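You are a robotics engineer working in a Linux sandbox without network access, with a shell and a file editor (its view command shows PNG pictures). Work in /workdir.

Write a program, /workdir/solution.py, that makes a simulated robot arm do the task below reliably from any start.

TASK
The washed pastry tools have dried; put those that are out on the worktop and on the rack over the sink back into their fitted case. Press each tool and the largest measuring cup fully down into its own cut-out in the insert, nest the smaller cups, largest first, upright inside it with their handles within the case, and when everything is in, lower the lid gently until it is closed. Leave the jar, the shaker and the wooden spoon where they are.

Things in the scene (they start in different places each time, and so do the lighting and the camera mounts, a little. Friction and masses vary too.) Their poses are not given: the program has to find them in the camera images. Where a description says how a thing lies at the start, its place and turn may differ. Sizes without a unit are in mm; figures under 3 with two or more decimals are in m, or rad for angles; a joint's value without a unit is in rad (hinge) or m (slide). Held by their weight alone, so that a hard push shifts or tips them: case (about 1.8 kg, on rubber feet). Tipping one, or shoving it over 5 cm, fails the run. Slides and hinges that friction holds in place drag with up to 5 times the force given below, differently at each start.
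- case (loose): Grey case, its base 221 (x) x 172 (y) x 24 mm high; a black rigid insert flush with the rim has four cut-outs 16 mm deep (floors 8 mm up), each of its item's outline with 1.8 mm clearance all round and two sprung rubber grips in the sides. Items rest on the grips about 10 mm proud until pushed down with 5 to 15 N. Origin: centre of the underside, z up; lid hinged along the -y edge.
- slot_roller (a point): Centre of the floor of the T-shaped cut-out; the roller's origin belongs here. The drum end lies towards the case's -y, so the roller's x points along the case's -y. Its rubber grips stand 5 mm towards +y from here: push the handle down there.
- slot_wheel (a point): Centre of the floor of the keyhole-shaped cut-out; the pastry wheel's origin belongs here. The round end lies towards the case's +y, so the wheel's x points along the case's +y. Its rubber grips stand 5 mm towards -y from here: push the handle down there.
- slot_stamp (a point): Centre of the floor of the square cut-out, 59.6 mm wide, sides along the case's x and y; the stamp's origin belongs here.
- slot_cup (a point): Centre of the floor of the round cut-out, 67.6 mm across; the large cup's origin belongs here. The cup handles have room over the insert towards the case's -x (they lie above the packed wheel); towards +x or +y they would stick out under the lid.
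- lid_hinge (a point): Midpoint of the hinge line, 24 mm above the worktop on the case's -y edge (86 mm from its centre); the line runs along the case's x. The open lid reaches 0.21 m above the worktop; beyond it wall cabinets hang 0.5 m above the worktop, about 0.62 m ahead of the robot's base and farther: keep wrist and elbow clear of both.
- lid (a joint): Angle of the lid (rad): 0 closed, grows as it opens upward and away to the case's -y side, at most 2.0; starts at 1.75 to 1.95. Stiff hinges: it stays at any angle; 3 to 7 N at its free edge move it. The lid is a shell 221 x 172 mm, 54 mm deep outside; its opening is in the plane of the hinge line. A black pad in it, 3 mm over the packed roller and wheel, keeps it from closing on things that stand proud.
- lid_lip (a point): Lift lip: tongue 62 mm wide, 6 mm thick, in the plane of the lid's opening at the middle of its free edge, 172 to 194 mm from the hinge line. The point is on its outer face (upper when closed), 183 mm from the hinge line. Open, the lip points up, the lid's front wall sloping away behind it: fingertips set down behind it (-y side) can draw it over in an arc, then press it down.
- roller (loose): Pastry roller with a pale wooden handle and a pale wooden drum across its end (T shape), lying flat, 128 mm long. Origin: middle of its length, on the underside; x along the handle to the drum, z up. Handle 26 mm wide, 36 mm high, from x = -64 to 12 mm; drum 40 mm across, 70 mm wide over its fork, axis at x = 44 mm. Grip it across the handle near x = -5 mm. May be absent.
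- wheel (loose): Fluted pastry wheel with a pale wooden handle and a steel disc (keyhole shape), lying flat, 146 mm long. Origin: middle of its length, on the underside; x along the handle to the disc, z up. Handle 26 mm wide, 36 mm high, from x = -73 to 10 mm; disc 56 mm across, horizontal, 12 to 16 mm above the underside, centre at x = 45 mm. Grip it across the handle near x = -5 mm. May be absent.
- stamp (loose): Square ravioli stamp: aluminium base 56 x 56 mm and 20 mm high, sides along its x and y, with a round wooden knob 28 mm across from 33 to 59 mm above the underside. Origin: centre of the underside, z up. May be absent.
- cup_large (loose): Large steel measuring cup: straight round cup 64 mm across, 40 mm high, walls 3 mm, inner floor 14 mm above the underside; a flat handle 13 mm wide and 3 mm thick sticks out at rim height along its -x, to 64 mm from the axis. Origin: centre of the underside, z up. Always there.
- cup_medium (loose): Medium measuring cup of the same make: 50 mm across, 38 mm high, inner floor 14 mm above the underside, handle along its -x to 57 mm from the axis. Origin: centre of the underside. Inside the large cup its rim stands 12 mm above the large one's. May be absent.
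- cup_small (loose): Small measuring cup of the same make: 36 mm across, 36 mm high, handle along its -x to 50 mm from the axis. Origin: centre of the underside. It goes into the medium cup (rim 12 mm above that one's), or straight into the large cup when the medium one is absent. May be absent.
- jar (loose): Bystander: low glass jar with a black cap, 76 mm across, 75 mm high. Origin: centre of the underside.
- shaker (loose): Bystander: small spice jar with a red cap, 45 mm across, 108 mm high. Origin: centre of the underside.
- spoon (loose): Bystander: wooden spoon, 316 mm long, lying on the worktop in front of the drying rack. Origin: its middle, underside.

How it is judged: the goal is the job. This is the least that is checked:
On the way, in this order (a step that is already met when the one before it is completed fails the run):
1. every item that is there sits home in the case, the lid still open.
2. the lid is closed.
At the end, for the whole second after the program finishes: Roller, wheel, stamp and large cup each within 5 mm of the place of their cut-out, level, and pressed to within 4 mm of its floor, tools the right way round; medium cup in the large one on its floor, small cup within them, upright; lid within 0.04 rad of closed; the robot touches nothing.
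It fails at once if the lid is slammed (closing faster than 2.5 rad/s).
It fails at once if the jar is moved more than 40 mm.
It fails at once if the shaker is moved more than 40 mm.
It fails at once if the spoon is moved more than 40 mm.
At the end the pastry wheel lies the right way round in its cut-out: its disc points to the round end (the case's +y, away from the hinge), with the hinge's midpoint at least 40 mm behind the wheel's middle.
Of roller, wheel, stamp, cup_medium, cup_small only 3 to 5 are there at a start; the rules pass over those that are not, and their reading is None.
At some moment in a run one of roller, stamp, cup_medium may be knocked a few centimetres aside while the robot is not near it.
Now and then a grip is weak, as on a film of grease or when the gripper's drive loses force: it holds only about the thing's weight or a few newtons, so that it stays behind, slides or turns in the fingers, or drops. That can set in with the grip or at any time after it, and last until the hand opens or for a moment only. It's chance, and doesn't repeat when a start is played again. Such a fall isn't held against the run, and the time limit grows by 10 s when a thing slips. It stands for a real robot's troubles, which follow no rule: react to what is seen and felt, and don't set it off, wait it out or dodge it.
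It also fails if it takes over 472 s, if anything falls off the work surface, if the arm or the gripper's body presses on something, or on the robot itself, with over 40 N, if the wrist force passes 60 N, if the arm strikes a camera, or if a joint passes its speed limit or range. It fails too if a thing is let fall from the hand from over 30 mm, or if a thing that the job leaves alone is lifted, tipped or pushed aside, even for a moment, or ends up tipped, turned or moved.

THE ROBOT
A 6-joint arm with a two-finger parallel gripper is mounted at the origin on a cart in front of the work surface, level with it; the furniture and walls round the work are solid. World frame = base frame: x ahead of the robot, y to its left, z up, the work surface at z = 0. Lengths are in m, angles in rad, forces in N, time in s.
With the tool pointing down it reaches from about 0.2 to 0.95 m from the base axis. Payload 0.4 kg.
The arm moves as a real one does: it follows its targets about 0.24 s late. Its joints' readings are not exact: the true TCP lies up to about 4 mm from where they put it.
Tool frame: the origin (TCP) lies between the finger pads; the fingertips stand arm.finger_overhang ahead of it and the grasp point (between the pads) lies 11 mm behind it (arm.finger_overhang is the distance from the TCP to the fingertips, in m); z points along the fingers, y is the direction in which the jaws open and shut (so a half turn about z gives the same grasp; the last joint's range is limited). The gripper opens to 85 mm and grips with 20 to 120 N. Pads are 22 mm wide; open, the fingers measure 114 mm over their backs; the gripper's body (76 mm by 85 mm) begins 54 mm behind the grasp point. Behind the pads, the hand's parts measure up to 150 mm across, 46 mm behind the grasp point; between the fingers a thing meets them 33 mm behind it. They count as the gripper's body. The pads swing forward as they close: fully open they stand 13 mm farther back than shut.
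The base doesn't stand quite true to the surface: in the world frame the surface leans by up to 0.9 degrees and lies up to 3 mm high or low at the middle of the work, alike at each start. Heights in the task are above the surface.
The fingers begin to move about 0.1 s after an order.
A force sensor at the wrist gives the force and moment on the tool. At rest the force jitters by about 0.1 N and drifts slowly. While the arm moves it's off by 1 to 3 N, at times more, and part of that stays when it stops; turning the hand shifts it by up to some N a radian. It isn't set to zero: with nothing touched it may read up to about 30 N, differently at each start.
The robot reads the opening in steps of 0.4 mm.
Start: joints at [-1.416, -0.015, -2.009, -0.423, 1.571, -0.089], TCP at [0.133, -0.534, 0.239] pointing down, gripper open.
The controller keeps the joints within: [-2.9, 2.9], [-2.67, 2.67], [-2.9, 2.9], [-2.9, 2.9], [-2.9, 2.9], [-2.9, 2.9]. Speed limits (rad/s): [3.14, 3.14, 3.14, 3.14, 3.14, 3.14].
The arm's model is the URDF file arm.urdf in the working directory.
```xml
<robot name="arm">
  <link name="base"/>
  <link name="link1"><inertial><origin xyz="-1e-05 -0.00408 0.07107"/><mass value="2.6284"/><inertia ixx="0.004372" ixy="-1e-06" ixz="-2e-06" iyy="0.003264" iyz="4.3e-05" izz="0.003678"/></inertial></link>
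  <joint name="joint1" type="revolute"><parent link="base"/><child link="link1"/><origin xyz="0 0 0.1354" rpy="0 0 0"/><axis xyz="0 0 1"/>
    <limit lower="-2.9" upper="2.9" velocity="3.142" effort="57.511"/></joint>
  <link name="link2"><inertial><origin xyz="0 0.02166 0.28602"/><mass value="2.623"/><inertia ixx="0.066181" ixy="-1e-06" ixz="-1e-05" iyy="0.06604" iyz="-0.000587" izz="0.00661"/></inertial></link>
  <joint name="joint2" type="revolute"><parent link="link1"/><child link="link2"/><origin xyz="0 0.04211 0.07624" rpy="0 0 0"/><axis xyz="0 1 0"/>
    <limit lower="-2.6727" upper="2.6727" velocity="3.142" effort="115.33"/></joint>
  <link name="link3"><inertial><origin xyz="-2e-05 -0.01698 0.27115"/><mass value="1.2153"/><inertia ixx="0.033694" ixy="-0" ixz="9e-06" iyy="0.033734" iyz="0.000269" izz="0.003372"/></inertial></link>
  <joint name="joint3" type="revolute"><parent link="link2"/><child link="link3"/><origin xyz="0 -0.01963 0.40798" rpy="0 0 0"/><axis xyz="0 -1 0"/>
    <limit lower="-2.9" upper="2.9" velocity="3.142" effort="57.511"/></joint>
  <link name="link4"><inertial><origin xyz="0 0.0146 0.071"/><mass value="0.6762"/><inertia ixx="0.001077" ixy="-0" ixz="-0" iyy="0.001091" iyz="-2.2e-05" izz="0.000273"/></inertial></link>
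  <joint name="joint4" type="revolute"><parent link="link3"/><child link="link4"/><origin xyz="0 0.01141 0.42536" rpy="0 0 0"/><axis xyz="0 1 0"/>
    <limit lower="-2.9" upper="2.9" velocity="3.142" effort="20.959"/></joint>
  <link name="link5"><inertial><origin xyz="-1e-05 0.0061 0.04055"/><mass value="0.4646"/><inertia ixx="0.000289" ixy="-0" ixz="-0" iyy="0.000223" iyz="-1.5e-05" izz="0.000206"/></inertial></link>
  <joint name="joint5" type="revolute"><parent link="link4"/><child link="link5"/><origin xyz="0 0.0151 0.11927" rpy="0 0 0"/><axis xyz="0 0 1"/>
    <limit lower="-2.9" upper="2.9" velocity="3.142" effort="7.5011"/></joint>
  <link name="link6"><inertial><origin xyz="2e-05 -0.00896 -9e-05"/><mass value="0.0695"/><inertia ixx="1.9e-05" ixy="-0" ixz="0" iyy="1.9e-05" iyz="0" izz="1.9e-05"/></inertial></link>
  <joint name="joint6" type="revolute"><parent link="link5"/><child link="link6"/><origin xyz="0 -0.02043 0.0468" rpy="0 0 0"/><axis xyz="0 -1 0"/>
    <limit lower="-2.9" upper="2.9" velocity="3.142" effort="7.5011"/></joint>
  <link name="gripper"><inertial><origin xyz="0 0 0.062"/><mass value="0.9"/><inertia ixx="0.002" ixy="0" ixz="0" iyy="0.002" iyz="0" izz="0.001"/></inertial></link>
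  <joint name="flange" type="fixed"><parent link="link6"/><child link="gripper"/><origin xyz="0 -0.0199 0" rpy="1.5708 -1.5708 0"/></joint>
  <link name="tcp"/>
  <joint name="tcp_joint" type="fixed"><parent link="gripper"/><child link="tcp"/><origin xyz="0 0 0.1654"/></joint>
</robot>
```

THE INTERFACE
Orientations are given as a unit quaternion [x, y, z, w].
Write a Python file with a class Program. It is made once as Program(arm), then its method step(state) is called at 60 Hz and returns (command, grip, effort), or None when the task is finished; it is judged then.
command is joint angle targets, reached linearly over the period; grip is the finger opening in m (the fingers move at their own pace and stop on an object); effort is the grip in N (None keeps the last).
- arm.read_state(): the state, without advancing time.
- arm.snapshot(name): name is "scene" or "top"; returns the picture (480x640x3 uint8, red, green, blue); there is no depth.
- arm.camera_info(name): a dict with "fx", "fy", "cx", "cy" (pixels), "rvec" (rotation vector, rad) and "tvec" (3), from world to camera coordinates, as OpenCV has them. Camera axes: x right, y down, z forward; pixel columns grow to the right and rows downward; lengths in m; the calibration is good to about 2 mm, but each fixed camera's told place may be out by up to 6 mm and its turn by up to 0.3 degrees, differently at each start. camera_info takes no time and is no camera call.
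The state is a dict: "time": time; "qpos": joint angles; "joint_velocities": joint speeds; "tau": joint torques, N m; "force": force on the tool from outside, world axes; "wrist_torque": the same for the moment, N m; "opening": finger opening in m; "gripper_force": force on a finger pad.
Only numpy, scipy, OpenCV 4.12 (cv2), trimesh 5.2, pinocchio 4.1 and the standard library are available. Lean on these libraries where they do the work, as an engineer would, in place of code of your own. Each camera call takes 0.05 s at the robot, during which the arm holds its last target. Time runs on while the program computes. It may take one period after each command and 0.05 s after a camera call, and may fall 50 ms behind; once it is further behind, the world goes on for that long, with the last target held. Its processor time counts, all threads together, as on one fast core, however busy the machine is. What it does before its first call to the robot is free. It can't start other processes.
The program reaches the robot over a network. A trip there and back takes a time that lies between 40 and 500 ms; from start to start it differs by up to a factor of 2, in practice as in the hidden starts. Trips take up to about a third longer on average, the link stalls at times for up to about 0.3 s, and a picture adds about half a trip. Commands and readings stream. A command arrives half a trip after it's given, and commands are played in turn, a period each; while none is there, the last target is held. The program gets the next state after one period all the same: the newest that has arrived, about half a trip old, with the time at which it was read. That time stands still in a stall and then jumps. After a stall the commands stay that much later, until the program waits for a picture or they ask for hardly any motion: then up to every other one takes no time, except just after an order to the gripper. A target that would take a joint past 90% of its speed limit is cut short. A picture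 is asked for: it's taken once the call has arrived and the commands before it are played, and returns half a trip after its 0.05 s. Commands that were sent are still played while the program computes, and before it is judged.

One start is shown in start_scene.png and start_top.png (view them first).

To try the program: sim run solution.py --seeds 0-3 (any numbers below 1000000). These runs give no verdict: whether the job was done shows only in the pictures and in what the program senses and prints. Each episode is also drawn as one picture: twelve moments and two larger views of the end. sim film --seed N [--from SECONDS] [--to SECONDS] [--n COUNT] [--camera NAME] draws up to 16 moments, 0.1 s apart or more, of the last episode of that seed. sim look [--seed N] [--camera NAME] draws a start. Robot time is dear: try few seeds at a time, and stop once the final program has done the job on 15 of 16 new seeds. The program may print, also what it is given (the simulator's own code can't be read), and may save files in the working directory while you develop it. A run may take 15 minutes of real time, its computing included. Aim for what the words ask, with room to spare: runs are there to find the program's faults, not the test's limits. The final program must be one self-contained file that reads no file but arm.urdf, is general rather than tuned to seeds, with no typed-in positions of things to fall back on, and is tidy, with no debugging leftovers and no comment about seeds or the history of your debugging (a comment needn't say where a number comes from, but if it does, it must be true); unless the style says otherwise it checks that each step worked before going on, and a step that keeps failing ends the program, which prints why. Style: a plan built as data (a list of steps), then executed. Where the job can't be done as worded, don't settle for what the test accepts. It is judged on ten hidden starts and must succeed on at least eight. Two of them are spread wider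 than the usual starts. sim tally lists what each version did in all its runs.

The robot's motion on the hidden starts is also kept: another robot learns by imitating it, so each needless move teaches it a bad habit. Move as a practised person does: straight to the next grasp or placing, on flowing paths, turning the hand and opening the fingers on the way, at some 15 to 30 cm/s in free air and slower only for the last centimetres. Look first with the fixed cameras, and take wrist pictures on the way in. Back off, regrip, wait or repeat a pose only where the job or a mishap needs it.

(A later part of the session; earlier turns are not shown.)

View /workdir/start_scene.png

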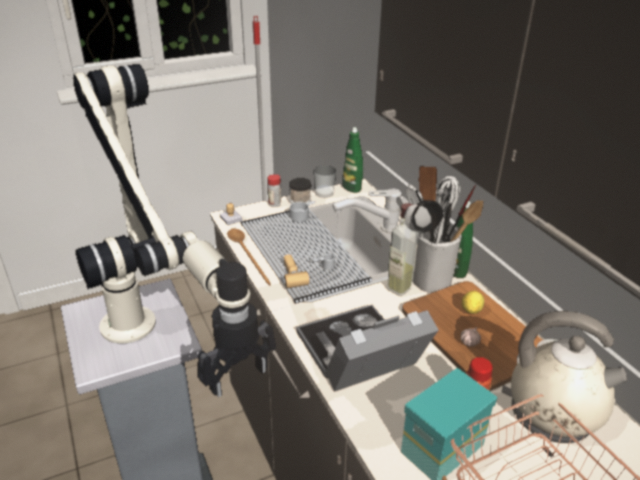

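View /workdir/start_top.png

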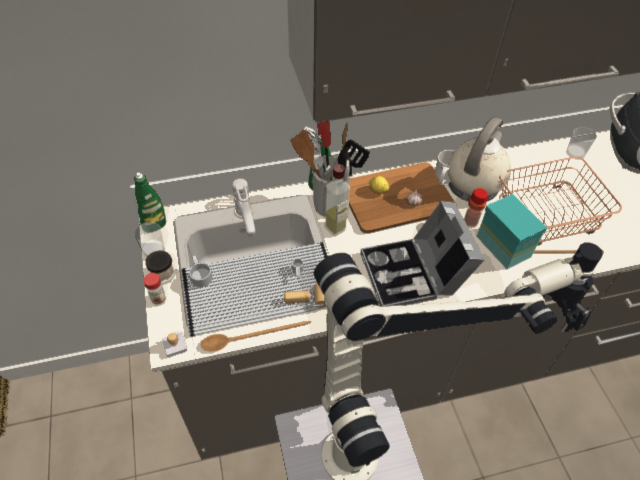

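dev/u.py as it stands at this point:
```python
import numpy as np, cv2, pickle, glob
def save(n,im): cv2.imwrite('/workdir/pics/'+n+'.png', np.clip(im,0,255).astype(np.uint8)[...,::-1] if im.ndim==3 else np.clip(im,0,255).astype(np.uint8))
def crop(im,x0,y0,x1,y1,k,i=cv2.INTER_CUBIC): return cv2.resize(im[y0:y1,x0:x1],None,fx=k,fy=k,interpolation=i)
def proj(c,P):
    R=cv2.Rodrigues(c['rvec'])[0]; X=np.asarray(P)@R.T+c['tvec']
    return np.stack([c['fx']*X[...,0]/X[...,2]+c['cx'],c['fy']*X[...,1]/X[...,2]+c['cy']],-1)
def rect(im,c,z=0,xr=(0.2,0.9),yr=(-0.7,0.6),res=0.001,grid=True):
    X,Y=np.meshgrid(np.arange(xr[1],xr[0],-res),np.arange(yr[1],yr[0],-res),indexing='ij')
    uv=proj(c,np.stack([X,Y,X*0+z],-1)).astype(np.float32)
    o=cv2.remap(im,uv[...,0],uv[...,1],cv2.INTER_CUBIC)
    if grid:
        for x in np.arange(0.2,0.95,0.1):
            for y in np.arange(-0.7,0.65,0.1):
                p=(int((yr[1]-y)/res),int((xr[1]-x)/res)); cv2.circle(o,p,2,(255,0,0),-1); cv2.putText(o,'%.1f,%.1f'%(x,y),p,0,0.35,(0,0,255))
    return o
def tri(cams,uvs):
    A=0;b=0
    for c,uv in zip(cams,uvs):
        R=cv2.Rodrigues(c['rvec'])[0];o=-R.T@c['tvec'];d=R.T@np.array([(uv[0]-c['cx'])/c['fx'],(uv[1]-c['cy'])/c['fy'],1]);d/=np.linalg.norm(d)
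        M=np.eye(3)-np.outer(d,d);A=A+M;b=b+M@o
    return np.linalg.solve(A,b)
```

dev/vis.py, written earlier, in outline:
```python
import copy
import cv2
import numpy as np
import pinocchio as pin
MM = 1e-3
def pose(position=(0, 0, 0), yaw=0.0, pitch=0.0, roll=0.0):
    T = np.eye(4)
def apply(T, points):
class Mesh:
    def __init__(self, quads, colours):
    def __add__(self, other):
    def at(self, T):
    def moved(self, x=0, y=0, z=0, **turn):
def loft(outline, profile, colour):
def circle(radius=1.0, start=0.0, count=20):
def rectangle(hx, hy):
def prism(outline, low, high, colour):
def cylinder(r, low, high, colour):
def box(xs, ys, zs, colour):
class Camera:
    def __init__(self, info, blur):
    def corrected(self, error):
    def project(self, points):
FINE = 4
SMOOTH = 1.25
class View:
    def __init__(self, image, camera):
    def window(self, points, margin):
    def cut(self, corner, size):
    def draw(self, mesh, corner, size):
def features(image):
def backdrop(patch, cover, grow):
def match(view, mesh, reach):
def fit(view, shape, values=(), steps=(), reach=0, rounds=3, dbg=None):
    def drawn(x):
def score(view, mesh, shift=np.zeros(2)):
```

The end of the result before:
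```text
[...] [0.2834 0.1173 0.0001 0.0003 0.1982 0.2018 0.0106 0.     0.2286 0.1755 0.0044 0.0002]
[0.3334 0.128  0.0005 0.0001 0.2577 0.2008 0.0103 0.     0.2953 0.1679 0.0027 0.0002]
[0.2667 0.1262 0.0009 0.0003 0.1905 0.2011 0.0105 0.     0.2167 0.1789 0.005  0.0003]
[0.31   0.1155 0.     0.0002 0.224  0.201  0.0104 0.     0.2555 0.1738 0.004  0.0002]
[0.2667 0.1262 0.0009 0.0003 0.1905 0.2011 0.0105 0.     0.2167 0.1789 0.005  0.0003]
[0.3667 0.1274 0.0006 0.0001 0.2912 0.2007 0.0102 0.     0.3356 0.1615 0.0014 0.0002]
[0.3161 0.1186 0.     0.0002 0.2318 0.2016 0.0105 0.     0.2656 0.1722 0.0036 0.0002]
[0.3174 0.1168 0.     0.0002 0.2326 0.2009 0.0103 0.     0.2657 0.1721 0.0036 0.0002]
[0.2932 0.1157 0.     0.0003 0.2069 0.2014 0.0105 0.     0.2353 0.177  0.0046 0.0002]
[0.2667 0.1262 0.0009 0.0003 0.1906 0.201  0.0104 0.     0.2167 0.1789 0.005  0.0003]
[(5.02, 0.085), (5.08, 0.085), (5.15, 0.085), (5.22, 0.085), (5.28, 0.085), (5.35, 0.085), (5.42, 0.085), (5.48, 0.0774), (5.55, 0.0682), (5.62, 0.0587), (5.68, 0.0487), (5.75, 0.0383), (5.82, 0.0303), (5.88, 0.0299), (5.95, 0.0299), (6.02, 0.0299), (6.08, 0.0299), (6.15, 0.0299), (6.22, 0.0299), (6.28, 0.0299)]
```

```bash
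cd /workdir; cat > dev/fitcase.py <<'E'
import sys,time; sys.path.insert(0,'dev')
from u import *
from vis import *
DD=[pickle.load(open(f,'rb')) for f in sorted(glob.glob('data/p[12]*'))]
BLACK=(38,38,38);GREY=(135,135,135);WHITE=(215,215,215);STEEL=(200,200,200)
P=dict(rx=-66,ry=-10,wx=0,wy=0,sx=66,sy=-27,cx=66,cy=44,rim=4,kx=69,kw=12,k1=30,k0=1,pad=36,px0=-100,px1=20,py0=10,py1=110,tw=18)
def hole(o): return loft(o,[(1,24),(0,24)],WHITE)+loft(o,[(1,24),(1,8)],BLACK)
def base(P):
    t=P['tw']-44-1.8
    T=[(21.8,-36.8),(21.8,36.8),(t,36.8),(t,14.8),(-109.8,14.8),(-109.8,-14.8),(t,-14.8),(t,-36.8)]
    K=np.vstack([-circle(29.8,0.52),[(-119.8,14.8),(-119.8,-14.8)]])
    r=P['rim']
    return (box((-110.5,110.5),(-86,86),(0,24),GREY)+loft(rectangle(110.5-r,86-r),[(1,24),(0,24)],BLACK)
      +hole(circle(33.8)).moved(P['cx'],P['cy'])+hole(rectangle(29.8,29.8)).moved(P['sx'],P['sy'])
      +hole(K).moved(45).moved(P['wx'],P['wy'],yaw=np.pi/2)+hole(T).moved(44).moved(P['rx'],P['ry'],yaw=-np.pi/2))
def lid(P,a):
    m=box((-110.5,110.5),(0,172),(0,54),GREY)+box((-31,31),(172,194),(0,6),GREY)
    for s in(-1,1): m=m+box((s*P['kx']-P['kw'],s*P['kx']+P['kw']),(172,174),(P['k0'],P['k1']),STEEL)
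    return m.moved(0,-86,24,roll=a)
def ground(c,px,z):
    d=c.rotation.T@np.r_[(px-c.middle)/c.focal,1]; return c.position+d*(z-c.position[2])/d[2]
S=[]
for i,d in enumerate(DD):
    sh=d['shots'][3 if i==0 else 1]
    v={n:View(sh['im'][n],Camera(d['cam'][n],BLUR[n])) for n in BLUR}
    p=np.array([.5,-.26,0]); b=base(P)
    r=[]
    for y in np.arange(-.5,.51,.1):
        m=b.at(pose(p,y)); s=match(v['top'],m,40); r.append((score(v['top'],m,s),y,s))
    sc,y,s=max(r,key=lambda r:r[0]); c=v['top'].camera
    S.append([v,ground(c,c.project(p)+s,0),y,1.85,y])
for it in range(7):
    dbg=[];R=[];R2=[];b=base(P)
    for s in S:
        v,p,y,a,y2=s
        r=fit(v['top'],lambda y:b.at(pose(p,y)),[y],[.02],reach=3,dbg=dbg); s[2]=r[0][2]; R.append(r)
        r=fit(v['scene'],lambda y,a:(b+lid(P,a)).at(pose(p,y)),[s[2],a],[.015,.015],reach=10,dbg=dbg,rounds=5); s[4],s[3]=r[0][2:]; R2.append(r)
    if it==6:break
    def f(P):
        b=base(P); return np.mean([score(s[0]['top'],b.at(pose(s[1],s[2])),r[0][:2]) for s,r in zip(S,R)])
    def g(P):
        return np.mean([score(s[0]['scene'],(b+lid(P,s[3])).at(pose(s[1],s[4])),r[0][:2]) for s,r in zip(S,R2)])
    for k in P:
        if k[0]=='p':continue
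        a,bb,c=[(g if k[0]=='k' else f)({**P,k:P[k]+e}) for e in(-1,0,1)]
        P[k]=round(P[k]+float(np.clip((c-a)/2/max(2*bb-a-c,1e-6),-2,2)),1)
    print(P)
np.set_printoptions(precision=3,suppress=True)
for s,r,r2 in zip(S,R,R2): print(s[1],r[0],r[1],r2[0],r2[1])
save('a',sheet(dbg[:12],6,300))
E
OMP_NUM_THREADS=1 python3 dev/fitcase.py
```

View /workdir/pics/a.png

```text
{'rx': -64.0, 'ry': -11.1, 'wx': -2.0, 'wy': -0.2, 'sx': 65.2, 'sy': -27.4, 'cx': 65.0, 'cy': 42.0, 'rim': 6.0, 'kx': 70.1, 'kw': 11.6, 'k1': 28.0, 'k0': -1.0, 'pad': 36, 'px0': -100, 'px1': 20, 'py0': 10, 'py1': 110, 'tw': 20.0}
{'rx': -62.0, 'ry': -10.8, 'wx': -4.0, 'wy': -0.3, 'sx': 64.2, 'sy': -27.4, 'cx': 64.2, 'cy': 41.8, 'rim': 6.6, 'kx': 70.1, 'kw': 11.8, 'k1': 26.0, 'k0': -3.0, 'pad': 36, 'px0': -100, 'px1': 20, 'py0': 10, 'py1': 110, 'tw': 22.0}
{'rx': -61.4, 'ry': -10.2, 'wx': -4.7, 'wy': -0.3, 'sx': 63.9, 'sy': -27.4, 'cx': 63.9, 'cy': 41.8, 'rim': 6.6, 'kx': 70.1, 'kw': 11.9, 'k1': 26.2, 'k0': -4.0, 'pad': 36, 'px0': -100, 'px1': 20, 'py0': 10, 'py1': 110, 'tw': 23.0}
{'rx': -61.5, 'ry': -9.8, 'wx': -4.8, 'wy': -0.2, 'sx': 63.8, 'sy': -27.4, 'cx': 63.8, 'cy': 41.8, 'rim': 6.5, 'kx': 70.1, 'kw': 11.9, 'k1': 26.2, 'k0': -4.2, 'pad': 36, 'px0': -100, 'px1': 20, 'py0': 10, 'py1': 110, 'tw': 23.3}
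{'rx': -61.5, 'ry': -9.5, 'wx': -4.8, 'wy': -0.1, 'sx': 63.7, 'sy': -27.3, 'cx': 63.8, 'cy': 41.8, 'rim': 6.5, 'kx': 70.1, 'kw': 11.9, 'k1': 26.4, 'k0': -4.3, 'pad': 36, 'px0': -100, 'px1': 20, 'py0': 10, 'py1': 110, 'tw': 23.4}
{'rx': -61.5, 'ry': -9.4, 'wx': -4.8, 'wy': -0.0, 'sx': 63.7, 'sy': -27.3, 'cx': 63.8, 'cy': 41.9, 'rim': 6.5, 'kx': 70.1, 'kw': 12.0, 'k1': 26.3, 'k0': -4.2, 'pad': 36, 'px0': -100, 'px1': 20, 'py0': 10, 'py1': 110, 'tw': 23.4}
[ 0.507 -0.279 -0.   ] [-0.194 -0.247 -0.297] 0.9212997 [-1.142 -2.252 -0.305  1.909] 0.8444917
[ 0.496 -0.298  0.   ] [-0.48   0.158  0.061] 0.8804912 [ 4.643 -0.06   0.069  1.827] 0.85572994
[ 0.492 -0.364  0.   ] [-0.081 -0.347 -0.076] 0.9149271 [-1.334 -0.451 -0.084  1.906] 0.45387822
[ 0.518 -0.32   0.   ] [ 0.033 -0.291 -0.267] 0.9278542 [-4.243 -1.17  -0.279  1.866] 0.8086171
[ 0.494 -0.293  0.   ] [-0.037 -0.552 -0.276] 0.94064665 [ 2.954 -1.644 -0.266  1.874] 0.86744875
[ 0.499 -0.266  0.   ] [-0.386 -0.025 -0.154] 0.91588825 [-2.547 -2.414 -0.157  1.948] 0.8465365
[ 0.512 -0.245  0.   ] [ 0.391  0.187 -0.195] 0.8904432 [ 0.98  -0.799 -0.193  1.772] 0.8201491
[ 0.532 -0.246 -0.   ] [ 0.183  0.095 -0.209] 0.92774713 [-2.761  1.242 -0.227  1.818] 0.8600928
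[ 0.504 -0.261  0.   ] [-0.596  0.048 -0.002] 0.9109819 [ 1.84  -2.127  0.001  1.925] 0.8509864
[ 0.511 -0.314  0.   ] [ 0.394 -0.083 -0.247] 0.87928843 [ 3.015 -2.258 -0.247  1.856] 0.8628172
[ 0.499 -0.247  0.   ] [-0.683 -0.552 -0.007] 0.91705596 [-3.912 -2.916 -0.001  1.9  ] 0.84400433
```

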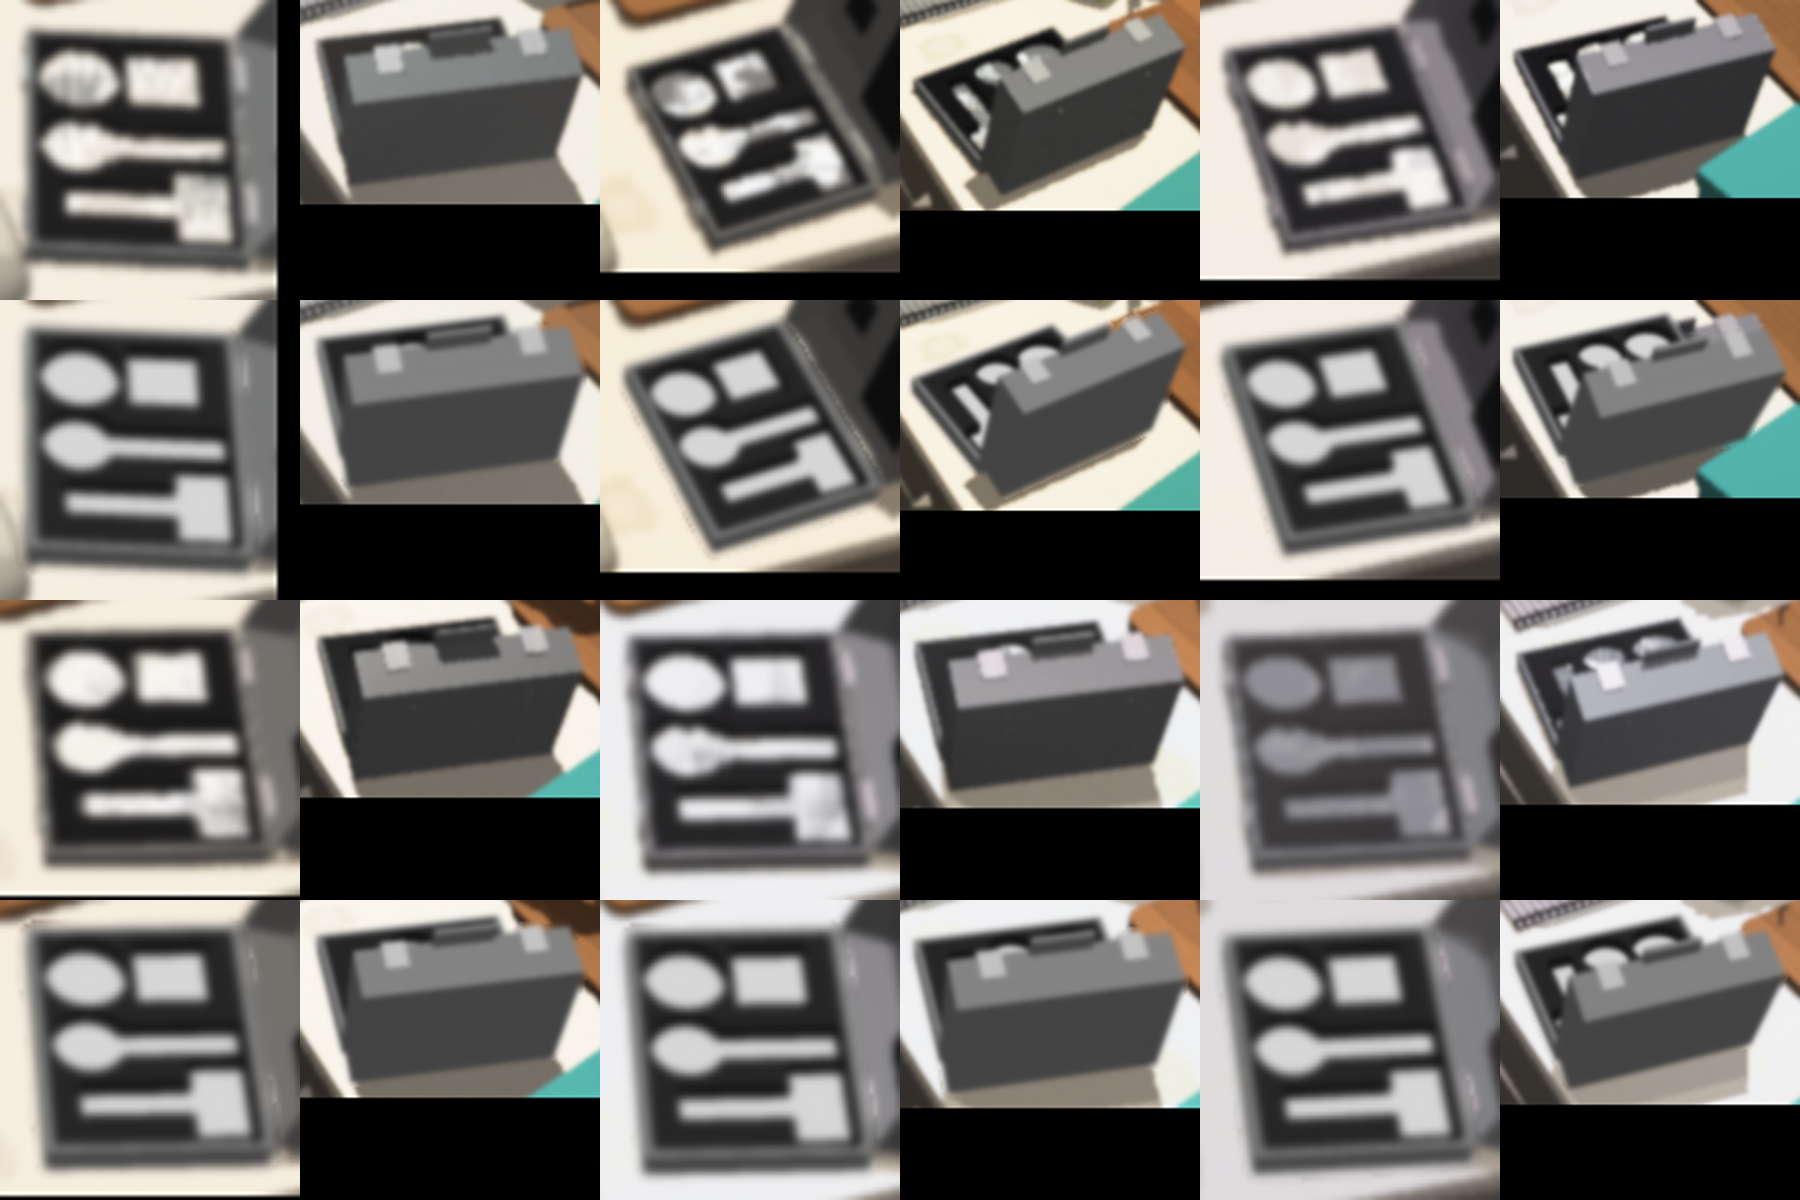

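```bash
cd /workdir; cat >> dev/fitcase.py <<'E'
acc=[];accm=[]
X,Y=np.meshgrid(np.arange(-130,130,.25),np.arange(100,-100,-.25))
for s,r in zip(S,R):
    v=s[0]['top']; T=pose(s[1],s[2]); uv=(v.camera.project(apply(T,np.stack([X,Y,X*0+24],-1)*MM))+r[0][:2]).astype(np.float32)
    acc.append(cv2.remap(v.raw,uv[...,0],uv[...,1],cv2.INTER_CUBIC))
im=np.mean(acc,0).astype(np.float32)
for q in base(P).quads:
    if abs(q[0,2]-.024)<1e-6: cv2.line(im,*[(int(round((a[0]*1000+130)*4)),int(round((100-a[1]*1000)*4))) for a in q[:2]],(255,0,0))
save('b',im)
E
OMP_NUM_THREADS=1 python3 dev/fitcase.py >/dev/null
```

View /workdir/pics/b.png

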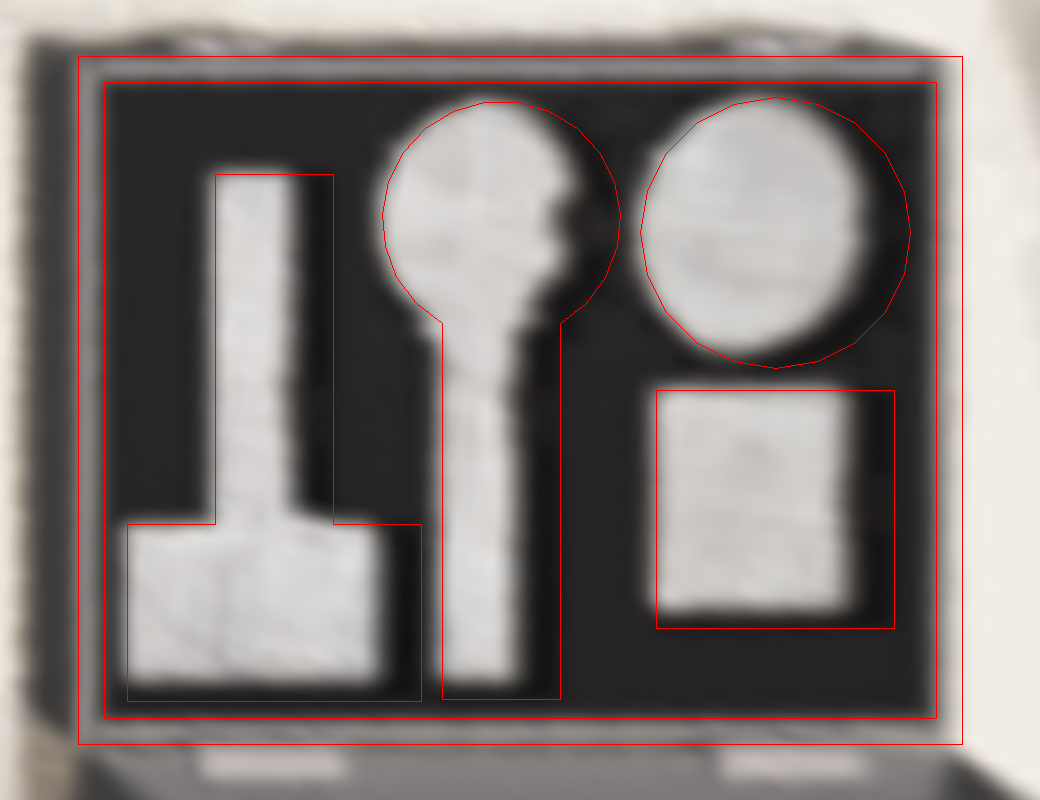

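```bash
cd /workdir; cat dev/base.py - > dev/probe3.py <<'E'
class Program(Base):
    tag='p3'
    def run(s):
        yield from s.move([0.15,-0.29,0.15],-1.0); yield from s.snap(0.9)
E
sim run dev/probe3.py --seeds 11-34 | tail -1
cat > dev/part1.py <<'E'
"""Pack the pastry tools into their fitted case and close its lid.

Things are found by drawing simple models of them and fitting the drawings to the pictures of the
two fixed cameras. The robot's own wrist is fitted in the same way, and a Kalman filter joins all
sightings and touches, so the errors of the cameras and of the arm are estimated along with the
places of the things. The job is a list of steps, made after the first look; each step checks its
result, and a mishap puts recovery steps at the head of the list.

Poses are in the table frame: the robot's base frame, levelled so that the worktop is z = 0.
Models are written in mm, everything else in m, rad, N and s.
"""
import copy
from collections import Counter
from dataclasses import dataclass
from typing import NamedTuple

import cv2
import numpy as np
import pinocchio as pin
from scipy import ndimage
from scipy.linalg import block_diag

cv2.setNumThreads(1)

MM = 1e-3
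RATE = 60
UP = np.array([0.0, 0.0, 1.0])


# ------------------------------------------------------------------------------------ geometry

def pose(position=(0, 0, 0), yaw=0.0, pitch=0.0, roll=0.0):
    T = np.eye(4)
    T[:3, :3] = pin.rpy.rpyToMatrix(float(roll), float(pitch), float(yaw))
    T[:3, 3] = position
    return T


def apply(T, points):
    return np.asarray(points) @ T[:3, :3].T + T[:3, 3]


def wrap(angle, period=2 * np.pi):
    return (angle + period / 2) % period - period / 2


class Mesh:
    """Coloured quadrilaterals, drawn in their order: later ones cover earlier ones."""

    def __init__(self, quads, colours):
        self.quads, self.colours = quads, colours

    def __add__(self, other):
        return Mesh(np.vstack([self.quads, other.quads]), np.vstack([self.colours, other.colours]))

    def at(self, T):
        return Mesh(apply(T, self.quads), self.colours)

    def moved(self, x=0, y=0, z=0, **turn):
        return self.at(pose(np.array([x, y, z]) * MM, **turn))


def circle(radius=1.0, gap=0.0):
    angles = np.linspace(gap, 2 * np.pi - gap, 20, endpoint=gap > 0)
    return radius * np.c_[np.cos(angles), np.sin(angles)]


def rectangle(half_x, half_y):
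    return np.array([(1, -1), (1, 1), (-1, 1), (-1, -1)]) * (half_x, half_y)


def loft(outline, profile, colour):
    """Sweep an anticlockwise outline through a profile of (scale, z) pairs."""
    outline = np.asarray(outline, float)
    rings = np.array([np.c_[outline * scale, np.full(len(outline), z)] for scale, z in profile]) * MM
    ahead = np.roll(rings, -1, axis=1)
    quads = np.stack([rings[:-1], ahead[:-1], ahead[1:], rings[1:]], axis=2).reshape(-1, 4, 3)
    return Mesh(quads, np.tile(np.array(colour, float), (len(quads), 1)))


def prism(outline, low, high, colour):
    return loft(outline, [(0, low), (1, low), (1, high), (0, high)], colour)


def cylinder(radius, low, high, colour):
    return prism(circle(radius), low, high, colour)


def box(xs, ys, zs, colour):
    return prism(rectangle(np.ptp(xs) / 2, np.ptp(ys) / 2), *zs, colour).moved(np.mean(xs), np.mean(ys))


# -------------------------------------------------------------------------------------- models

BLACK, GREY, STEEL, WHITE = (42, 42, 45), (135, 135, 135), (195, 195, 195), (215, 215, 215)
WOOD, CREAM, RED = (245, 185, 120), (250, 245, 225), (215, 70, 70)

WORK_AREA = np.array([(0.36, -0.48), (0.72, 0.47)])  # the part of the worktop that is searched
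RACK_HEIGHT = 0.012
FLOOR_HEIGHT, RIM_HEIGHT = 0.008, 0.024  # of the cut-outs
CUP_FLOOR = 0.014
HINGE = np.array([0, -0.086, 0.024])


def handle_mesh(start, end):
    section = [(18, -8), (18, 8), (13, 13), (-13, 13), (-18, 8), (-18, -8), (-13, -13), (13, -13)]
    profile = [(0, start), (0.8, start), (1, start + 3), (1, end - 3), (0.8, end), (0, end)]
    return loft(section, profile, WOOD).moved(z=18, pitch=np.pi / 2)


def roller_mesh():
    drum = cylinder(20, -31, 31, WOOD).moved(44, 0, 20, roll=np.pi / 2)
    return box((18, 22), (-35, 35), (17, 23), STEEL) + handle_mesh(-64, 12) + drum


def wheel_mesh():
    return cylinder(28, 12, 16, STEEL).moved(45) + handle_mesh(-73, 10)


def stamp_mesh():
    knob = loft(circle(), [(10, 20), (10, 33), (14, 48), (14, 54), (10, 59), (0, 59)], WOOD)
    return box((-28, 28), (-28, 28), (0, 20), WHITE) + knob


def bowl_mesh(radius, height):
    inner = radius - 3
    inside = loft(circle(), [(inner, height), (inner, 14), (0, 14)], STEEL)
    return inside + loft(circle(), [(0, 0), (radius, 0), (radius, height), (inner, height)], STEEL)


def cup_mesh(radius, height):
    return bowl_mesh(radius, height) + box((-radius - 32, -radius), (-6.5, 6.5), (height - 3, height), STEEL)


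@dataclass(frozen=True)
class Item:
    mesh: Mesh
    width: float  # between the pads
    height: float  # of the part that is gripped
    hold: tuple  # where the fingertips go, in the item's frame
    slot: tuple  # x and y of its place in the case's frame
    slot_yaw: float
    discs: tuple  # (x, y, radius) of discs that cover its footprint, in mm
    symmetry: float = 2 * np.pi
    bowl: Mesh = None  # a cup without its handle


def cup(radius, height, hold):
    discs = ((0, 0, radius), (-radius - 9, 0, 8), (-radius - 25, 0, 8))
    return Item(cup_mesh(radius, height), 2 * radius * MM, height * MM, (0, 0, hold * MM),
                (0.0639, 0.0419), 0.0, discs, bowl=bowl_mesh(radius, height))


# In the order of packing: the cups come last, as their handles lie over the wheel.
ITEMS = {
    "wheel": Item(wheel_mesh(), 0.026, 0.036, (-0.005, 0, 0.020), (-0.0048, 0.0), np.pi / 2,
                  ((45, 0, 28), (0, 0, 14), (-20, 0, 14), (-40, 0, 14), (-60, 0, 15))),
    "roller": Item(roller_mesh(), 0.026, 0.036, (-0.005, 0, 0.020), (-0.0614, -0.0094), -np.pi / 2,
                   ((43, 16, 23), (43, -16, 23), (5, 0, 14), (-15, 0, 14), (-33, 0, 14), (-51, 0, 15))),
    "stamp": Item(stamp_mesh(), 0.028, 0.059, (0, 0, 0.035), (0.0638, -0.0273), 0.0,
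                  ((0, 0, 36),), symmetry=np.pi / 2),
    "cup_large": cup(32, 40, 23),
    "cup_medium": cup(25, 38, 27),
    "cup_small": cup(18, 36, 25),
}
SHAKER = cylinder(22, 0, 88, STEEL) + cylinder(22.5, 88, 108, RED)


def tray_mesh():
    """The case's base with its empty cut-outs."""
    def cut_out(name, outline, centre=0):
        hole = loft(outline, [(1, 24), (0, 24)], WHITE) + loft(outline, [(1, 24), (1, 8)], BLACK)
        return hole.moved(centre).at(pose((*ITEMS[name].slot, 0), ITEMS[name].slot_yaw))

    tee = np.array([(21.8, 36.8), (-22.4, 36.8), (-22.4, 14.8), (-109.8, 14.8)])
    keyhole = np.vstack([-circle(29.8, gap=0.52), (-119.8, 14.8), (-119.8, -14.8)])
    return (box((-110.5, 110.5), (-86, 86), (0, 24), GREY)
            + loft(rectangle(104, 79.5), [(1, 24), (0, 24)], BLACK)
            + cut_out("cup_large", circle(33.8)) + cut_out("stamp", rectangle(29.8, 29.8))
            + cut_out("wheel", keyhole, 45) + cut_out("roller", np.vstack([tee, tee[::-1] * (1, -1)]), 44))


TRAY = tray_mesh()
LID = (box((-110.5, 110.5), (0, 172), (0, 54), GREY) + box((-31, 31), (172, 194), (0, 6), GREY)
       + box((-82, -58), (172, 174), (-4, 26), STEEL) + box((58, 82), (172, 174), (-4, 26), STEEL))


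def wrist_meshes():
    """The wrist in the frame of joint 5, ordered for a view from behind and for one from ahead."""
    motor = (cylinder(36.8, -85, -42, BLACK) + cylinder(22.5, -42, -20.5, STEEL)
             + cylinder(23.6, -20.5, -5.5, BLACK) + cylinder(26.5, -5.5, 4, CREAM)
             + cylinder(23.6, 4, 47, BLACK)).moved(z=46.8, roll=-np.pi / 2)
    neck = cylinder(24.4, 4.2, 22.6, CREAM) + box((-2.7, 2.7), (22, 48), (9, 26), BLACK)
    seal = cylinder(24.8, -0.5, 4.2, BLACK)
    tube = cylinder(28.6, -85, -0.5, CREAM)
    tail = box((-7.6, 7.6), (-21.5, 21.5), (-105, -85), CREAM)
    return motor + neck + seal + tube + tail, tail + tube + seal + neck + motor


WRIST_FROM_BEHIND, WRIST_FROM_AHEAD = wrist_meshes()


def finger_mesh(opening):
    """The lower part of the finger on the +y side, with its tip at z = 0."""
    finger = (box((-11, 11), (0, 7), (0, 37.5), BLACK) + box((-7.5, 7.5), (7, 13), (16, 45), BLACK)
              + box((-14, 14), (2, 26), (42, 56), BLACK))
    return finger.moved(y=opening / 2 / MM)


# -------------------------------------------------------------------------------------- vision

CAMERA_BLUR = {"top": 0.55, "scene": 1.1}  # pixels
SMOOTH = 1.25  # pictures and drawings are compared at this blur


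class Camera:
    def __init__(self, name, info):
        self.name = name
        self.focal = np.array([info["fx"], info["fy"]])
        self.middle = np.array([info["cx"], info["cy"]])
        self.rotation = cv2.Rodrigues(np.asarray(info["rvec"], float))[0]
        self.position = -self.rotation.T @ np.asarray(info["tvec"], float)

    def corrected(self, base, error):
        camera = copy.copy(self)
        camera.position = apply(base, self.position + error[:3])
        camera.rotation = pin.exp3(error[3:]) @ self.rotation @ base[:3, :3].T
        return camera

    def project(self, points):
        local = (points - self.position) @ self.rotation.T
        return local[..., :2] / local[..., 2:] * self.focal + self.middle

    def point_at(self, pixel, height):
        ray = self.rotation.T @ np.r_[(pixel - self.middle) / self.focal, 1]
        return self.position + ray * (height - self.position[2]) / ray[2]


def features(image):
    """Local contrast in brightness and in warmth of colour, which depends little on the lighting."""
    luma = image @ np.float32([0.3, 0.4, 0.3])
    warmth = (image[..., 0] - image[..., 2]) / (luma + 30)
    detail = np.dstack([luma / 12, warmth / 0.07])
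    detail -= cv2.GaussianBlur(detail, (0, 0), 2.0)
    return detail / np.sqrt(cv2.GaussianBlur(detail**2, (0, 0), 2.0) + 1) * np.float32([1, 2])


def backdrop(patch, cover, grow):
    """The patch with the covered pixels, and `grow` more round them, filled in from outside."""
    disc = cv2.getStructuringElement(cv2.MORPH_ELLIPSE, (2 * grow + 1,) * 2)
    free = 1 - cv2.dilate(np.float32(cover > 0.2), disc)[..., None]
    known = np.dstack([patch * free, free])
    spread = cv2.GaussianBlur(known, (0, 0), 1 + grow / 2) + 1e-5 * known.mean((0, 1))
    return patch * free + (1 - free) * spread[..., :3] / spread[..., 3:]


class Fit(NamedTuple):
    score: float  # correlation of drawing and picture
    shift: np.ndarray  # pixels from where the model was expected
    values: np.ndarray


class View:
    """One picture, and ways to compare models with it."""

    def __init__(self, picture, camera):
        self.camera = camera
        self.luma = cv2.cvtColor(picture, cv2.COLOR_RGB2GRAY).astype(np.float32)
        extra_blur = np.sqrt(SMOOTH**2 - CAMERA_BLUR[camera.name]**2)
        self.image = cv2.GaussianBlur(picture.astype(np.float32), (0, 0), extra_blur)

    def window(self, points, margin):
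        pixels = self.camera.project(points).reshape(-1, 2)
        corner = np.floor(pixels.min(0)).astype(int) - margin
        return corner, np.ceil(pixels.max(0)).astype(int) + margin + 1 - corner

    def cut(self, corner, size):
        columns, rows = (np.arange(start, start + count) for start, count in zip(corner, size))
        return self.image.take(rows, axis=0, mode="clip").take(columns, axis=1, mode="clip")

    def brightness(self, points, shift):
        pixels = self.camera.project(points) + shift
        return ndimage.map_coordinates(self.luma, [pixels[..., 1], pixels[..., 0]], order=1)

    def draw(self, mesh, corner, size):
        """Shaded colours and coverage of the mesh in a window, drawn four times as fine."""
        quads = mesh.quads
        normals = np.cross(quads[:, 2] - quads[:, 0], quads[:, 3] - quads[:, 1])
        facing = np.einsum("ij,ij->i", normals, self.camera.position - quads[:, 0]) > 0
        upward = normals[facing, 2] / np.linalg.norm(normals[facing], axis=1)
        shades = mesh.colours[facing] * (0.5 + 0.5 * np.maximum(upward, 0))[:, None]
        pixels = (self.camera.project(quads[facing]) - corner + 0.5) * 4 - 0.5
        canvas = np.zeros((size[1] * 4, size[0] * 4, 4), np.uint8)
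        for quad, shade in zip(np.rint(pixels * 16).astype(np.int32), shades.tolist()):
            cv2.fillConvexPoly(canvas, quad, shade + [255], cv2.LINE_8, 4)
        for _ in range(2):
            canvas = cv2.resize(canvas, None, fx=0.5, fy=0.5, interpolation=cv2.INTER_AREA)
        layer = cv2.GaussianBlur(canvas.astype(np.float32), (0, 0), SMOOTH)
        return layer[..., :3], layer[..., 3:] / 255

    def search(self, meshes, origin, area, count):
        """The best places for meshes drawn at `origin`, within the picture of the points `area`.

        Gives (score, index of the mesh, pixel of its origin) for each.
        """
        corner, size = self.window(np.vstack([mesh.quads for mesh in meshes]), 5)
        start, span = self.window(area, 0)
        centre = self.camera.project(origin)
        offset = start - centre.astype(int)
        region = self.cut(corner + offset, size + span)
        seen = features(region)
        energy = np.sum(seen**2, axis=2) + 0.05
        scores = []
        for mesh in meshes:
            colour, cover = self.draw(mesh, corner, size)
            mask = np.float32(cover > 0.03)
            template = features(colour + (1 - cover) * 165) * mask
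            norm = np.linalg.norm(template) * np.sqrt(cv2.matchTemplate(energy, mask, cv2.TM_CCORR))
            scores.append(cv2.matchTemplate(seen, template, cv2.TM_CCORR) / norm)
        best, which = np.max(scores, axis=0), np.argmax(scores, axis=0)
        peaks = np.argwhere(best == ndimage.maximum_filter(best, 9))
        peaks = sorted(peaks, key=lambda peak: -best[tuple(peak)])[:count]
        return [(best[row, column], which[row, column], centre + offset + (column, row))
                for row, column in peaks]

    def nearest_match(self, mesh, reach):
        """The shift, in whole pixels up to `reach`, that suits the mesh best."""
        corner, size = self.window(mesh.quads, 5)
        colour, cover = self.draw(mesh, corner, size)
        template = features(colour + (1 - cover) * backdrop(self.cut(corner, size), cover, 3))
        seen = features(self.cut(corner - reach, size + 2 * reach))
        scores = cv2.matchTemplate(seen, template * (cover > 0.03), cv2.TM_CCORR)
        return np.array(cv2.minMaxLoc(scores)[3], float) - reach

    def fit(self, shape, values=(), steps=(), reach=0, rounds=3):
        """Fit the mesh `shape(*values)` by a shift and its values (robust Gauss-Newton).

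        `steps` are changes of the values that move the outline by about a pixel.
        """
        mesh = shape(*values)
        x = np.r_[self.nearest_match(mesh, reach) if reach else (0.0, 0.0), values]
        steps = np.r_[0.7, 0.7, steps]
        corner, size = self.window(mesh.quads, 6)
        corner = corner + x[:2].astype(int)
        patch = self.cut(corner, size)
        seen = features(patch)

        def drawn(x):
            colour, cover = self.draw(shape(*x[2:]), corner - x[:2], size)
            return features(colour + (1 - cover) * behind)[mask].ravel()

        for rounds_left in range(rounds, -1, -1):
            colour, cover = self.draw(shape(*x[2:]), corner - x[:2], size)
            behind, mask = backdrop(patch, cover, 1), cover[..., 0] > 0.03
            model, target = features(colour + (1 - cover) * behind)[mask].ravel(), seen[mask].ravel()
            if rounds_left:
                jacobian = np.array([(drawn(x + d) - drawn(x - d)) / 2 for d in np.diag(steps)])
                error = target / max(model @ target / (model @ model), 0.5) - model
                weighted = jacobian / (1 + (error / 0.6)**2)
                move = np.linalg.solve(weighted @ jacobian.T + np.eye(len(x)), weighted @ error)
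                x = x + np.clip(1.3 * move, -2, 2) * steps
        score = model @ target / (np.linalg.norm(model) * np.linalg.norm(target) + 1e-6)
        return Fit(float(score), x[:2], x[2:])


# ---------------------------------------------------------------------------------- estimation

class Kinematics:
    """The hand frame is the tool frame turned over, so that it is upright when the tool points down."""
    TURNED_OVER = pose(roll=np.pi)

    def __init__(self):
        self.model = pin.buildModelFromUrdf("arm.urdf")
        self.data = self.model.createData()
        self.tcp = self.model.getFrameId("tcp")

    def hand(self, q):
        pin.framesForwardKinematics(self.model, self.data, q)
        return self.data.oMf[self.tcp].homogeneous @ self.TURNED_OVER

    def joint(self, q, number):
        pin.forwardKinematics(self.model, self.data, q)
        return self.data.oMi[number].homogeneous

    def solve(self, target, q):
        for _ in range(30):
            T = self.hand(q)
            error = np.r_[target[:3, 3] - T[:3, 3], pin.log3(target[:3, :3] @ T[:3, :3].T)]
            if error @ error < 1e-12:
                break
            jacobian = pin.computeFrameJacobian(self.model, self.data, q, self.tcp, pin.LOCAL_WORLD_ALIGNED)
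            change = np.linalg.solve(jacobian, error)
            q = q + change * min(1, 0.3 / np.abs(change).max())
        return q


class Filter:
    """Extended Kalman filter over named blocks of unknowns."""

    def __init__(self):
        self.blocks, self.x, self.P = {}, np.zeros(0), np.zeros((0, 0))

    def __getitem__(self, name):
        return self.x[self.blocks[name]].copy()

    def assume(self, name, value, sigma):
        """Start a block afresh, with no ties to the others."""
        if name not in self.blocks:
            self.blocks[name] = slice(len(self.x), len(self.x) + len(value))
            self.x, self.P = np.r_[self.x, value], block_diag(self.P, np.eye(len(value)))
        block = self.blocks[name]
        self.x[block] = value
        self.P[block] = self.P[:, block] = 0
        self.loosen(name, sigma)

    def loosen(self, name, sigma):
        block = self.blocks[name]
        self.P[block, block] += np.eye(block.stop - block.start) * np.square(sigma)

    def observe(self, predict, measured, sigma):
        """Take in that `predict()`, which reads this filter, was measured; outliers count for less."""
        x, expected, columns = self.x, predict(), []
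        for nudge in np.eye(len(x)) * 1e-5:
            self.x = x + nudge
            columns.append((predict() - expected) / 1e-5)
        H, surprise = np.array(columns).T, measured - expected
        S = H @ self.P @ H.T + np.eye(len(surprise)) * np.square(sigma)
        S *= max(1, surprise @ np.linalg.solve(S, surprise) / 16)
        gain = self.P @ H.T @ np.linalg.inv(S)
        self.x, self.P = x + gain @ surprise, self.P - gain @ S @ gain.T


class Mishap(Exception):
    """A step did not have its effect; `recovery` are the steps to take before it is tried anew."""

    def __init__(self, reason, *recovery):
        super().__init__(reason)
        self.recovery = recovery


E
cat > dev/part2.py <<'E'
class Sighting(NamedTuple):
    score: float
    name: str
    position: np.ndarray
    yaw: float


class World:
    """What is known of the cameras, the arm's errors, the case and the loose items."""

    def __init__(self, camera_infos, kinematics):
        self.kinematics = kinematics
        self.cameras = {name: Camera(name, info) for name, info in camera_infos.items()}
        self.belief = Filter()
        for name in self.cameras:
            self.belief.assume(name, np.zeros(6), [0.0035] * 3 + [0.003] * 3)
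        self.belief.assume("joints", np.zeros(6), 0.003)
        self.belief.assume("base", np.zeros(3), [0.002, 0.007, 0.007])
        self.yaws = {}  # of the items that lie about
        self.case_yaw = self.lid_angle = self.shaker = None

    def base(self):
        height, pitch, roll = self.belief["base"]
        T = pose(pitch=pitch, roll=roll)
        T[2, 3] = height - T[2, :2] @ WORK_AREA.mean(0)
        return T

    def camera(self, name):
        return self.cameras[name].corrected(self.base(), self.belief[name])

    def hand(self, q):
        return self.base() @ self.kinematics.hand(q + self.belief["joints"])

    def joint(self, q, number):
        return self.base() @ self.kinematics.joint(q + self.belief["joints"], number)

    def joints_for(self, hand, q):
        errors = self.belief["joints"]
        return self.kinematics.solve(np.linalg.solve(self.base(), hand), q + errors) - errors

    def case(self):
        return pose(self.belief["case"], self.case_yaw)

    def item(self, name):
        return pose(self.belief[name], self.yaws[name])

    def sight(self, view, mark, sigma, shape, *args, least=0.55, **options):
        """Fit a model, and if it fits, tell the filter where the point `mark()` on it appears."""
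        name = view.camera.name
        view.camera = self.camera(name)
        fit = view.fit(shape, *args, **options)
        if fit.score > least:
            pixel = view.camera.project(mark()) + fit.shift
            self.belief.observe(lambda: self.camera(name).project(mark()), pixel, sigma)
            view.camera = self.camera(name)
        return fit

    def sight_wrist(self, view, q, reach=2):
        T = self.joint(q, 5)
        ahead = (view.camera.position - T[:3, 3]) @ T[:3, 2] > 0
        mesh = (WRIST_FROM_AHEAD if ahead else WRIST_FROM_BEHIND).at(T)
        self.sight(view, lambda: apply(self.joint(q, 5), (0, 0, 0.02)), 0.2, lambda: mesh, reach=reach)

    @staticmethod
    def candidates(view, mesh, yaws, height, count, strips=1):
        """Likely (score, position, yaw) of a mesh in the work area, which is searched strip by strip."""
        (near, right), (far, left) = WORK_AREA
        edges = np.linspace(right, left, strips + 1)
        found = []
        for ys in zip(edges, edges[1:]):
            area = np.array([(x, y, height) for x in (near, far) for y in ys])
            meshes = [mesh.at(pose(area.mean(0), yaw)) for yaw in yaws]
            for score, index, pixel in view.search(meshes, area.mean(0), area, 2 * count):
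                position = view.camera.point_at(pixel, height)
                if np.all(np.abs(position - area.mean(0)) < np.ptp(area, axis=0) / 2 + 0.005):
                    found.append((score, position, yaws[index]))
        return sorted(found, key=lambda candidate: -candidate[0])[:count]

    def find_case(self, top, scene):
        found = self.candidates(top, TRAY, np.arange(-0.7, 0.71, 0.1), 0.0, 1, strips=2)
        if not found or found[0][0] < 0.4:
            raise Mishap("the case is not to be seen")
        _, position, self.case_yaw = found[0]
        self.belief.assume("case", position, [0.05, 0.05, 0.0003])
        self.sight_case(top)

        def opened(angle):
            return (TRAY + LID.at(pose(HINGE, roll=angle))).at(self.case())

        angle = max(np.arange(1.7, 2.01, 0.06), key=lambda a: scene.fit(opened, [a], reach=6, rounds=0).score)
        fit = self.sight(scene, lambda: apply(self.case(), (0, -0.06, 0.1)), 0.25, opened, [angle], [0.015], reach=6)
        self.lid_angle = fit.values[0]

    def sight_case(self, top):
        fit = self.sight(top, lambda: self.belief["case"], 0.15, lambda yaw: TRAY.at(pose(self.belief["case"], yaw)),
                         [self.case_yaw], [0.02], reach=4, rounds=4)
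        if fit.score > 0.55:
            self.case_yaw = fit.values[0]

    def judge(self, name, position, yaw, top, scene):
        """Score a candidate in both pictures; the second also tells what it stands on."""
        item = ITEMS[name]
        mesh = item.bowl or item.mesh
        if item.bowl:
            fit = top.fit(lambda: mesh.at(pose(position)), rounds=1)
        else:
            fit = top.fit(lambda turn: mesh.at(pose(position, turn)), [yaw], [0.07], rounds=2)
            yaw = fit.values[0]
        pixel = top.camera.project(position) + fit.shift
        places = [top.camera.point_at(pixel, height) for height in (0.0, RACK_HEIGHT)]
        scores = [scene.fit(lambda: mesh.at(pose(place, yaw)), reach=1, rounds=1).score for place in places]
        return Sighting((fit.score + max(scores)) / 2, name, places[np.argmax(scores)], yaw)

    def find_items(self, names, top, scene):
        """Look for the named items all over the work area; the best matches claim their places first."""
        sightings = []
        for name in names:
            self.yaws.pop(name, None)
            item = ITEMS[name]
            if item.bowl:
                found = self.candidates(top, item.bowl, [0.0], RACK_HEIGHT, 6, strips=4)
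            else:
                found = self.candidates(top, item.mesh, np.arange(0, item.symmetry, np.pi / 12), RACK_HEIGHT, 4)
            sightings += [self.judge(name, position, yaw, top, scene)
                          for score, position, yaw in found if score > max(0.35, found[0][0] - 0.25)]
        self.dbg = sightings
        for score, name, position, yaw in sorted(sightings, key=lambda sighting: -sighting.score):
            overlap = -gap(footprint(name, pose(position, yaw)), self.footprints())
            if score > 0.6 and name not in self.yaws and overlap < 0.018:
                self.belief.assume(name, position, [0.02, 0.02, 0.0005])
                self.yaws[name] = yaw
                self.measure(name, top, scene)

    def measure(self, name, *views):
        """Refine the place and the turn of an item that has been found."""
        item = ITEMS[name]
        if item.bowl:
            fits = [self.sight(view, lambda: self.belief[name], 0.4, lambda: item.bowl.at(self.item(name)), reach=1)
                    for view in views]
            self.yaws[name] = handle_yaw(item, self.belief[name], views)
        else:
            fits = [self.sight(view, lambda: self.belief[name], 0.25,
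                               lambda yaw: item.mesh.at(pose(self.belief[name], yaw)), [self.yaws[name]], [0.06], reach=1)
                    for view in views]
            self.yaws[name] = np.average([fit.values[0] for fit in fits], weights=[fit.score**4 for fit in fits])
        return fits

    def footprints(self, but=None):
        discs = [footprint(name, self.item(name)) for name in self.yaws if name != but]
        return np.vstack([np.zeros((0, 3)), *discs])


def footprint(name, T):
    discs = np.array(ITEMS[name].discs) * MM
    return np.c_[apply(T, discs * (1, 1, 0))[:, :2], discs[:, 2]]


def gap(discs, others):
    """The least distance between two sets of discs (x, y, radius)."""
    distances = np.linalg.norm(discs[:, None, :2] - others[:, :2], axis=2)
    return np.min(distances - discs[:, 2:] - others[:, 2], initial=1.0)


def handle_yaw(item, position, views):
    """The turn of a cup: its handle is the strip round it that is evenly as bright as lit steel."""
    yaws = np.arange(0, 2 * np.pi, np.pi / 36)
    strip = [(-item.width / 2 - x * MM, y * MM, item.height) for x in range(2, 30, 2) for y in (-3, 0, 3)]
    points = np.array([apply(pose(position, yaw), strip) for yaw in yaws])
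    merit = 0
    for view in views:
        values = view.brightness(points, 0)
        merit += np.minimum(values.mean(1), 1.15 * np.median(values)) - 2 * values.std(1)
    peaks = np.flatnonzero(merit == ndimage.maximum_filter(merit, 5, mode="wrap"))
    likely = yaws[peaks[np.argsort(-merit[peaks])[:4]]]
    handle_yaw.dbg=[(round(y,2),round(m),round(sum(view.fit(lambda: item.mesh.at(pose(position, y)), rounds=0).score for view in views),2)) for y,m in zip(likely.tolist(),-np.sort(-merit[peaks]))]
    return likely[0]


E
cat > dev/tperc.py <<'E'
import sys,time; sys.path.insert(0,'dev')
from u import *
exec(open('dev/part1.py').read()+open('dev/part2.py').read())
np.set_printoptions(precision=3,suppress=True,linewidth=200)
DD=[pickle.load(open(f,'rb')) for f in sorted(glob.glob('data/p3*'))]
K=Kinematics(); tiles=[]
for i,d in enumerate(DD):
    t=time.process_time(); w=World(d['cam'],K); sh=d['shots'][0]; q=sh['st']['qpos']
    V=[View(sh['im'][n],w.camera(n)) for n in('top','scene')]
    for v in V: w.sight_wrist(v,q,9)
    w.find_case(*V); t1=time.process_time(); w.find_items(ITEMS,*V)
    print(i,'t %.2f %.2f'%(t1-t,time.process_time()-t1),w.belief['case'],round(w.case_yaw,2),round(w.lid_angle,2),'base',w.belief['base']*1000)
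    im=crop(sh['im']['top'],135,225,365,365,2.8)
    for n in ITEMS:
        print('   ',n,n in w.yaws and w.belief[n],np.array(sorted([s.score for s in w.dbg if s.name==n])[::-1][:3]),end=' ')
        if n in w.yaws:
            f=w.measure(n,*V); print(f[0].shift,f[1].shift,handle_yaw.dbg if ITEMS[n].bowl else f[0].values-f[1].values,end='')
            uv=(V[0].camera.project(apply(w.item(n),[(0,0,.038),(-.07,0,.038),(-.09,0,.038)]))-[135,225]+.5)*2.8
            cv2.line(im,*[tuple(p) for p in uv[1:].astype(int).tolist()],(255,0,0)); cv2.putText(im,n[4] if 'cup' in n else n[0].upper(),tuple(uv[0].astype(int).tolist()),0,.5,(0,0,255))
        print()
    tiles.append(im)
for k,n in((0,'a'),(12,'b')): save(n,np.vstack([np.hstack(tiles[k+i:k+i+3]) for i in range(0,12,3)]))
E
OMP_NUM_THREADS=1 python3 dev/tperc.py
```

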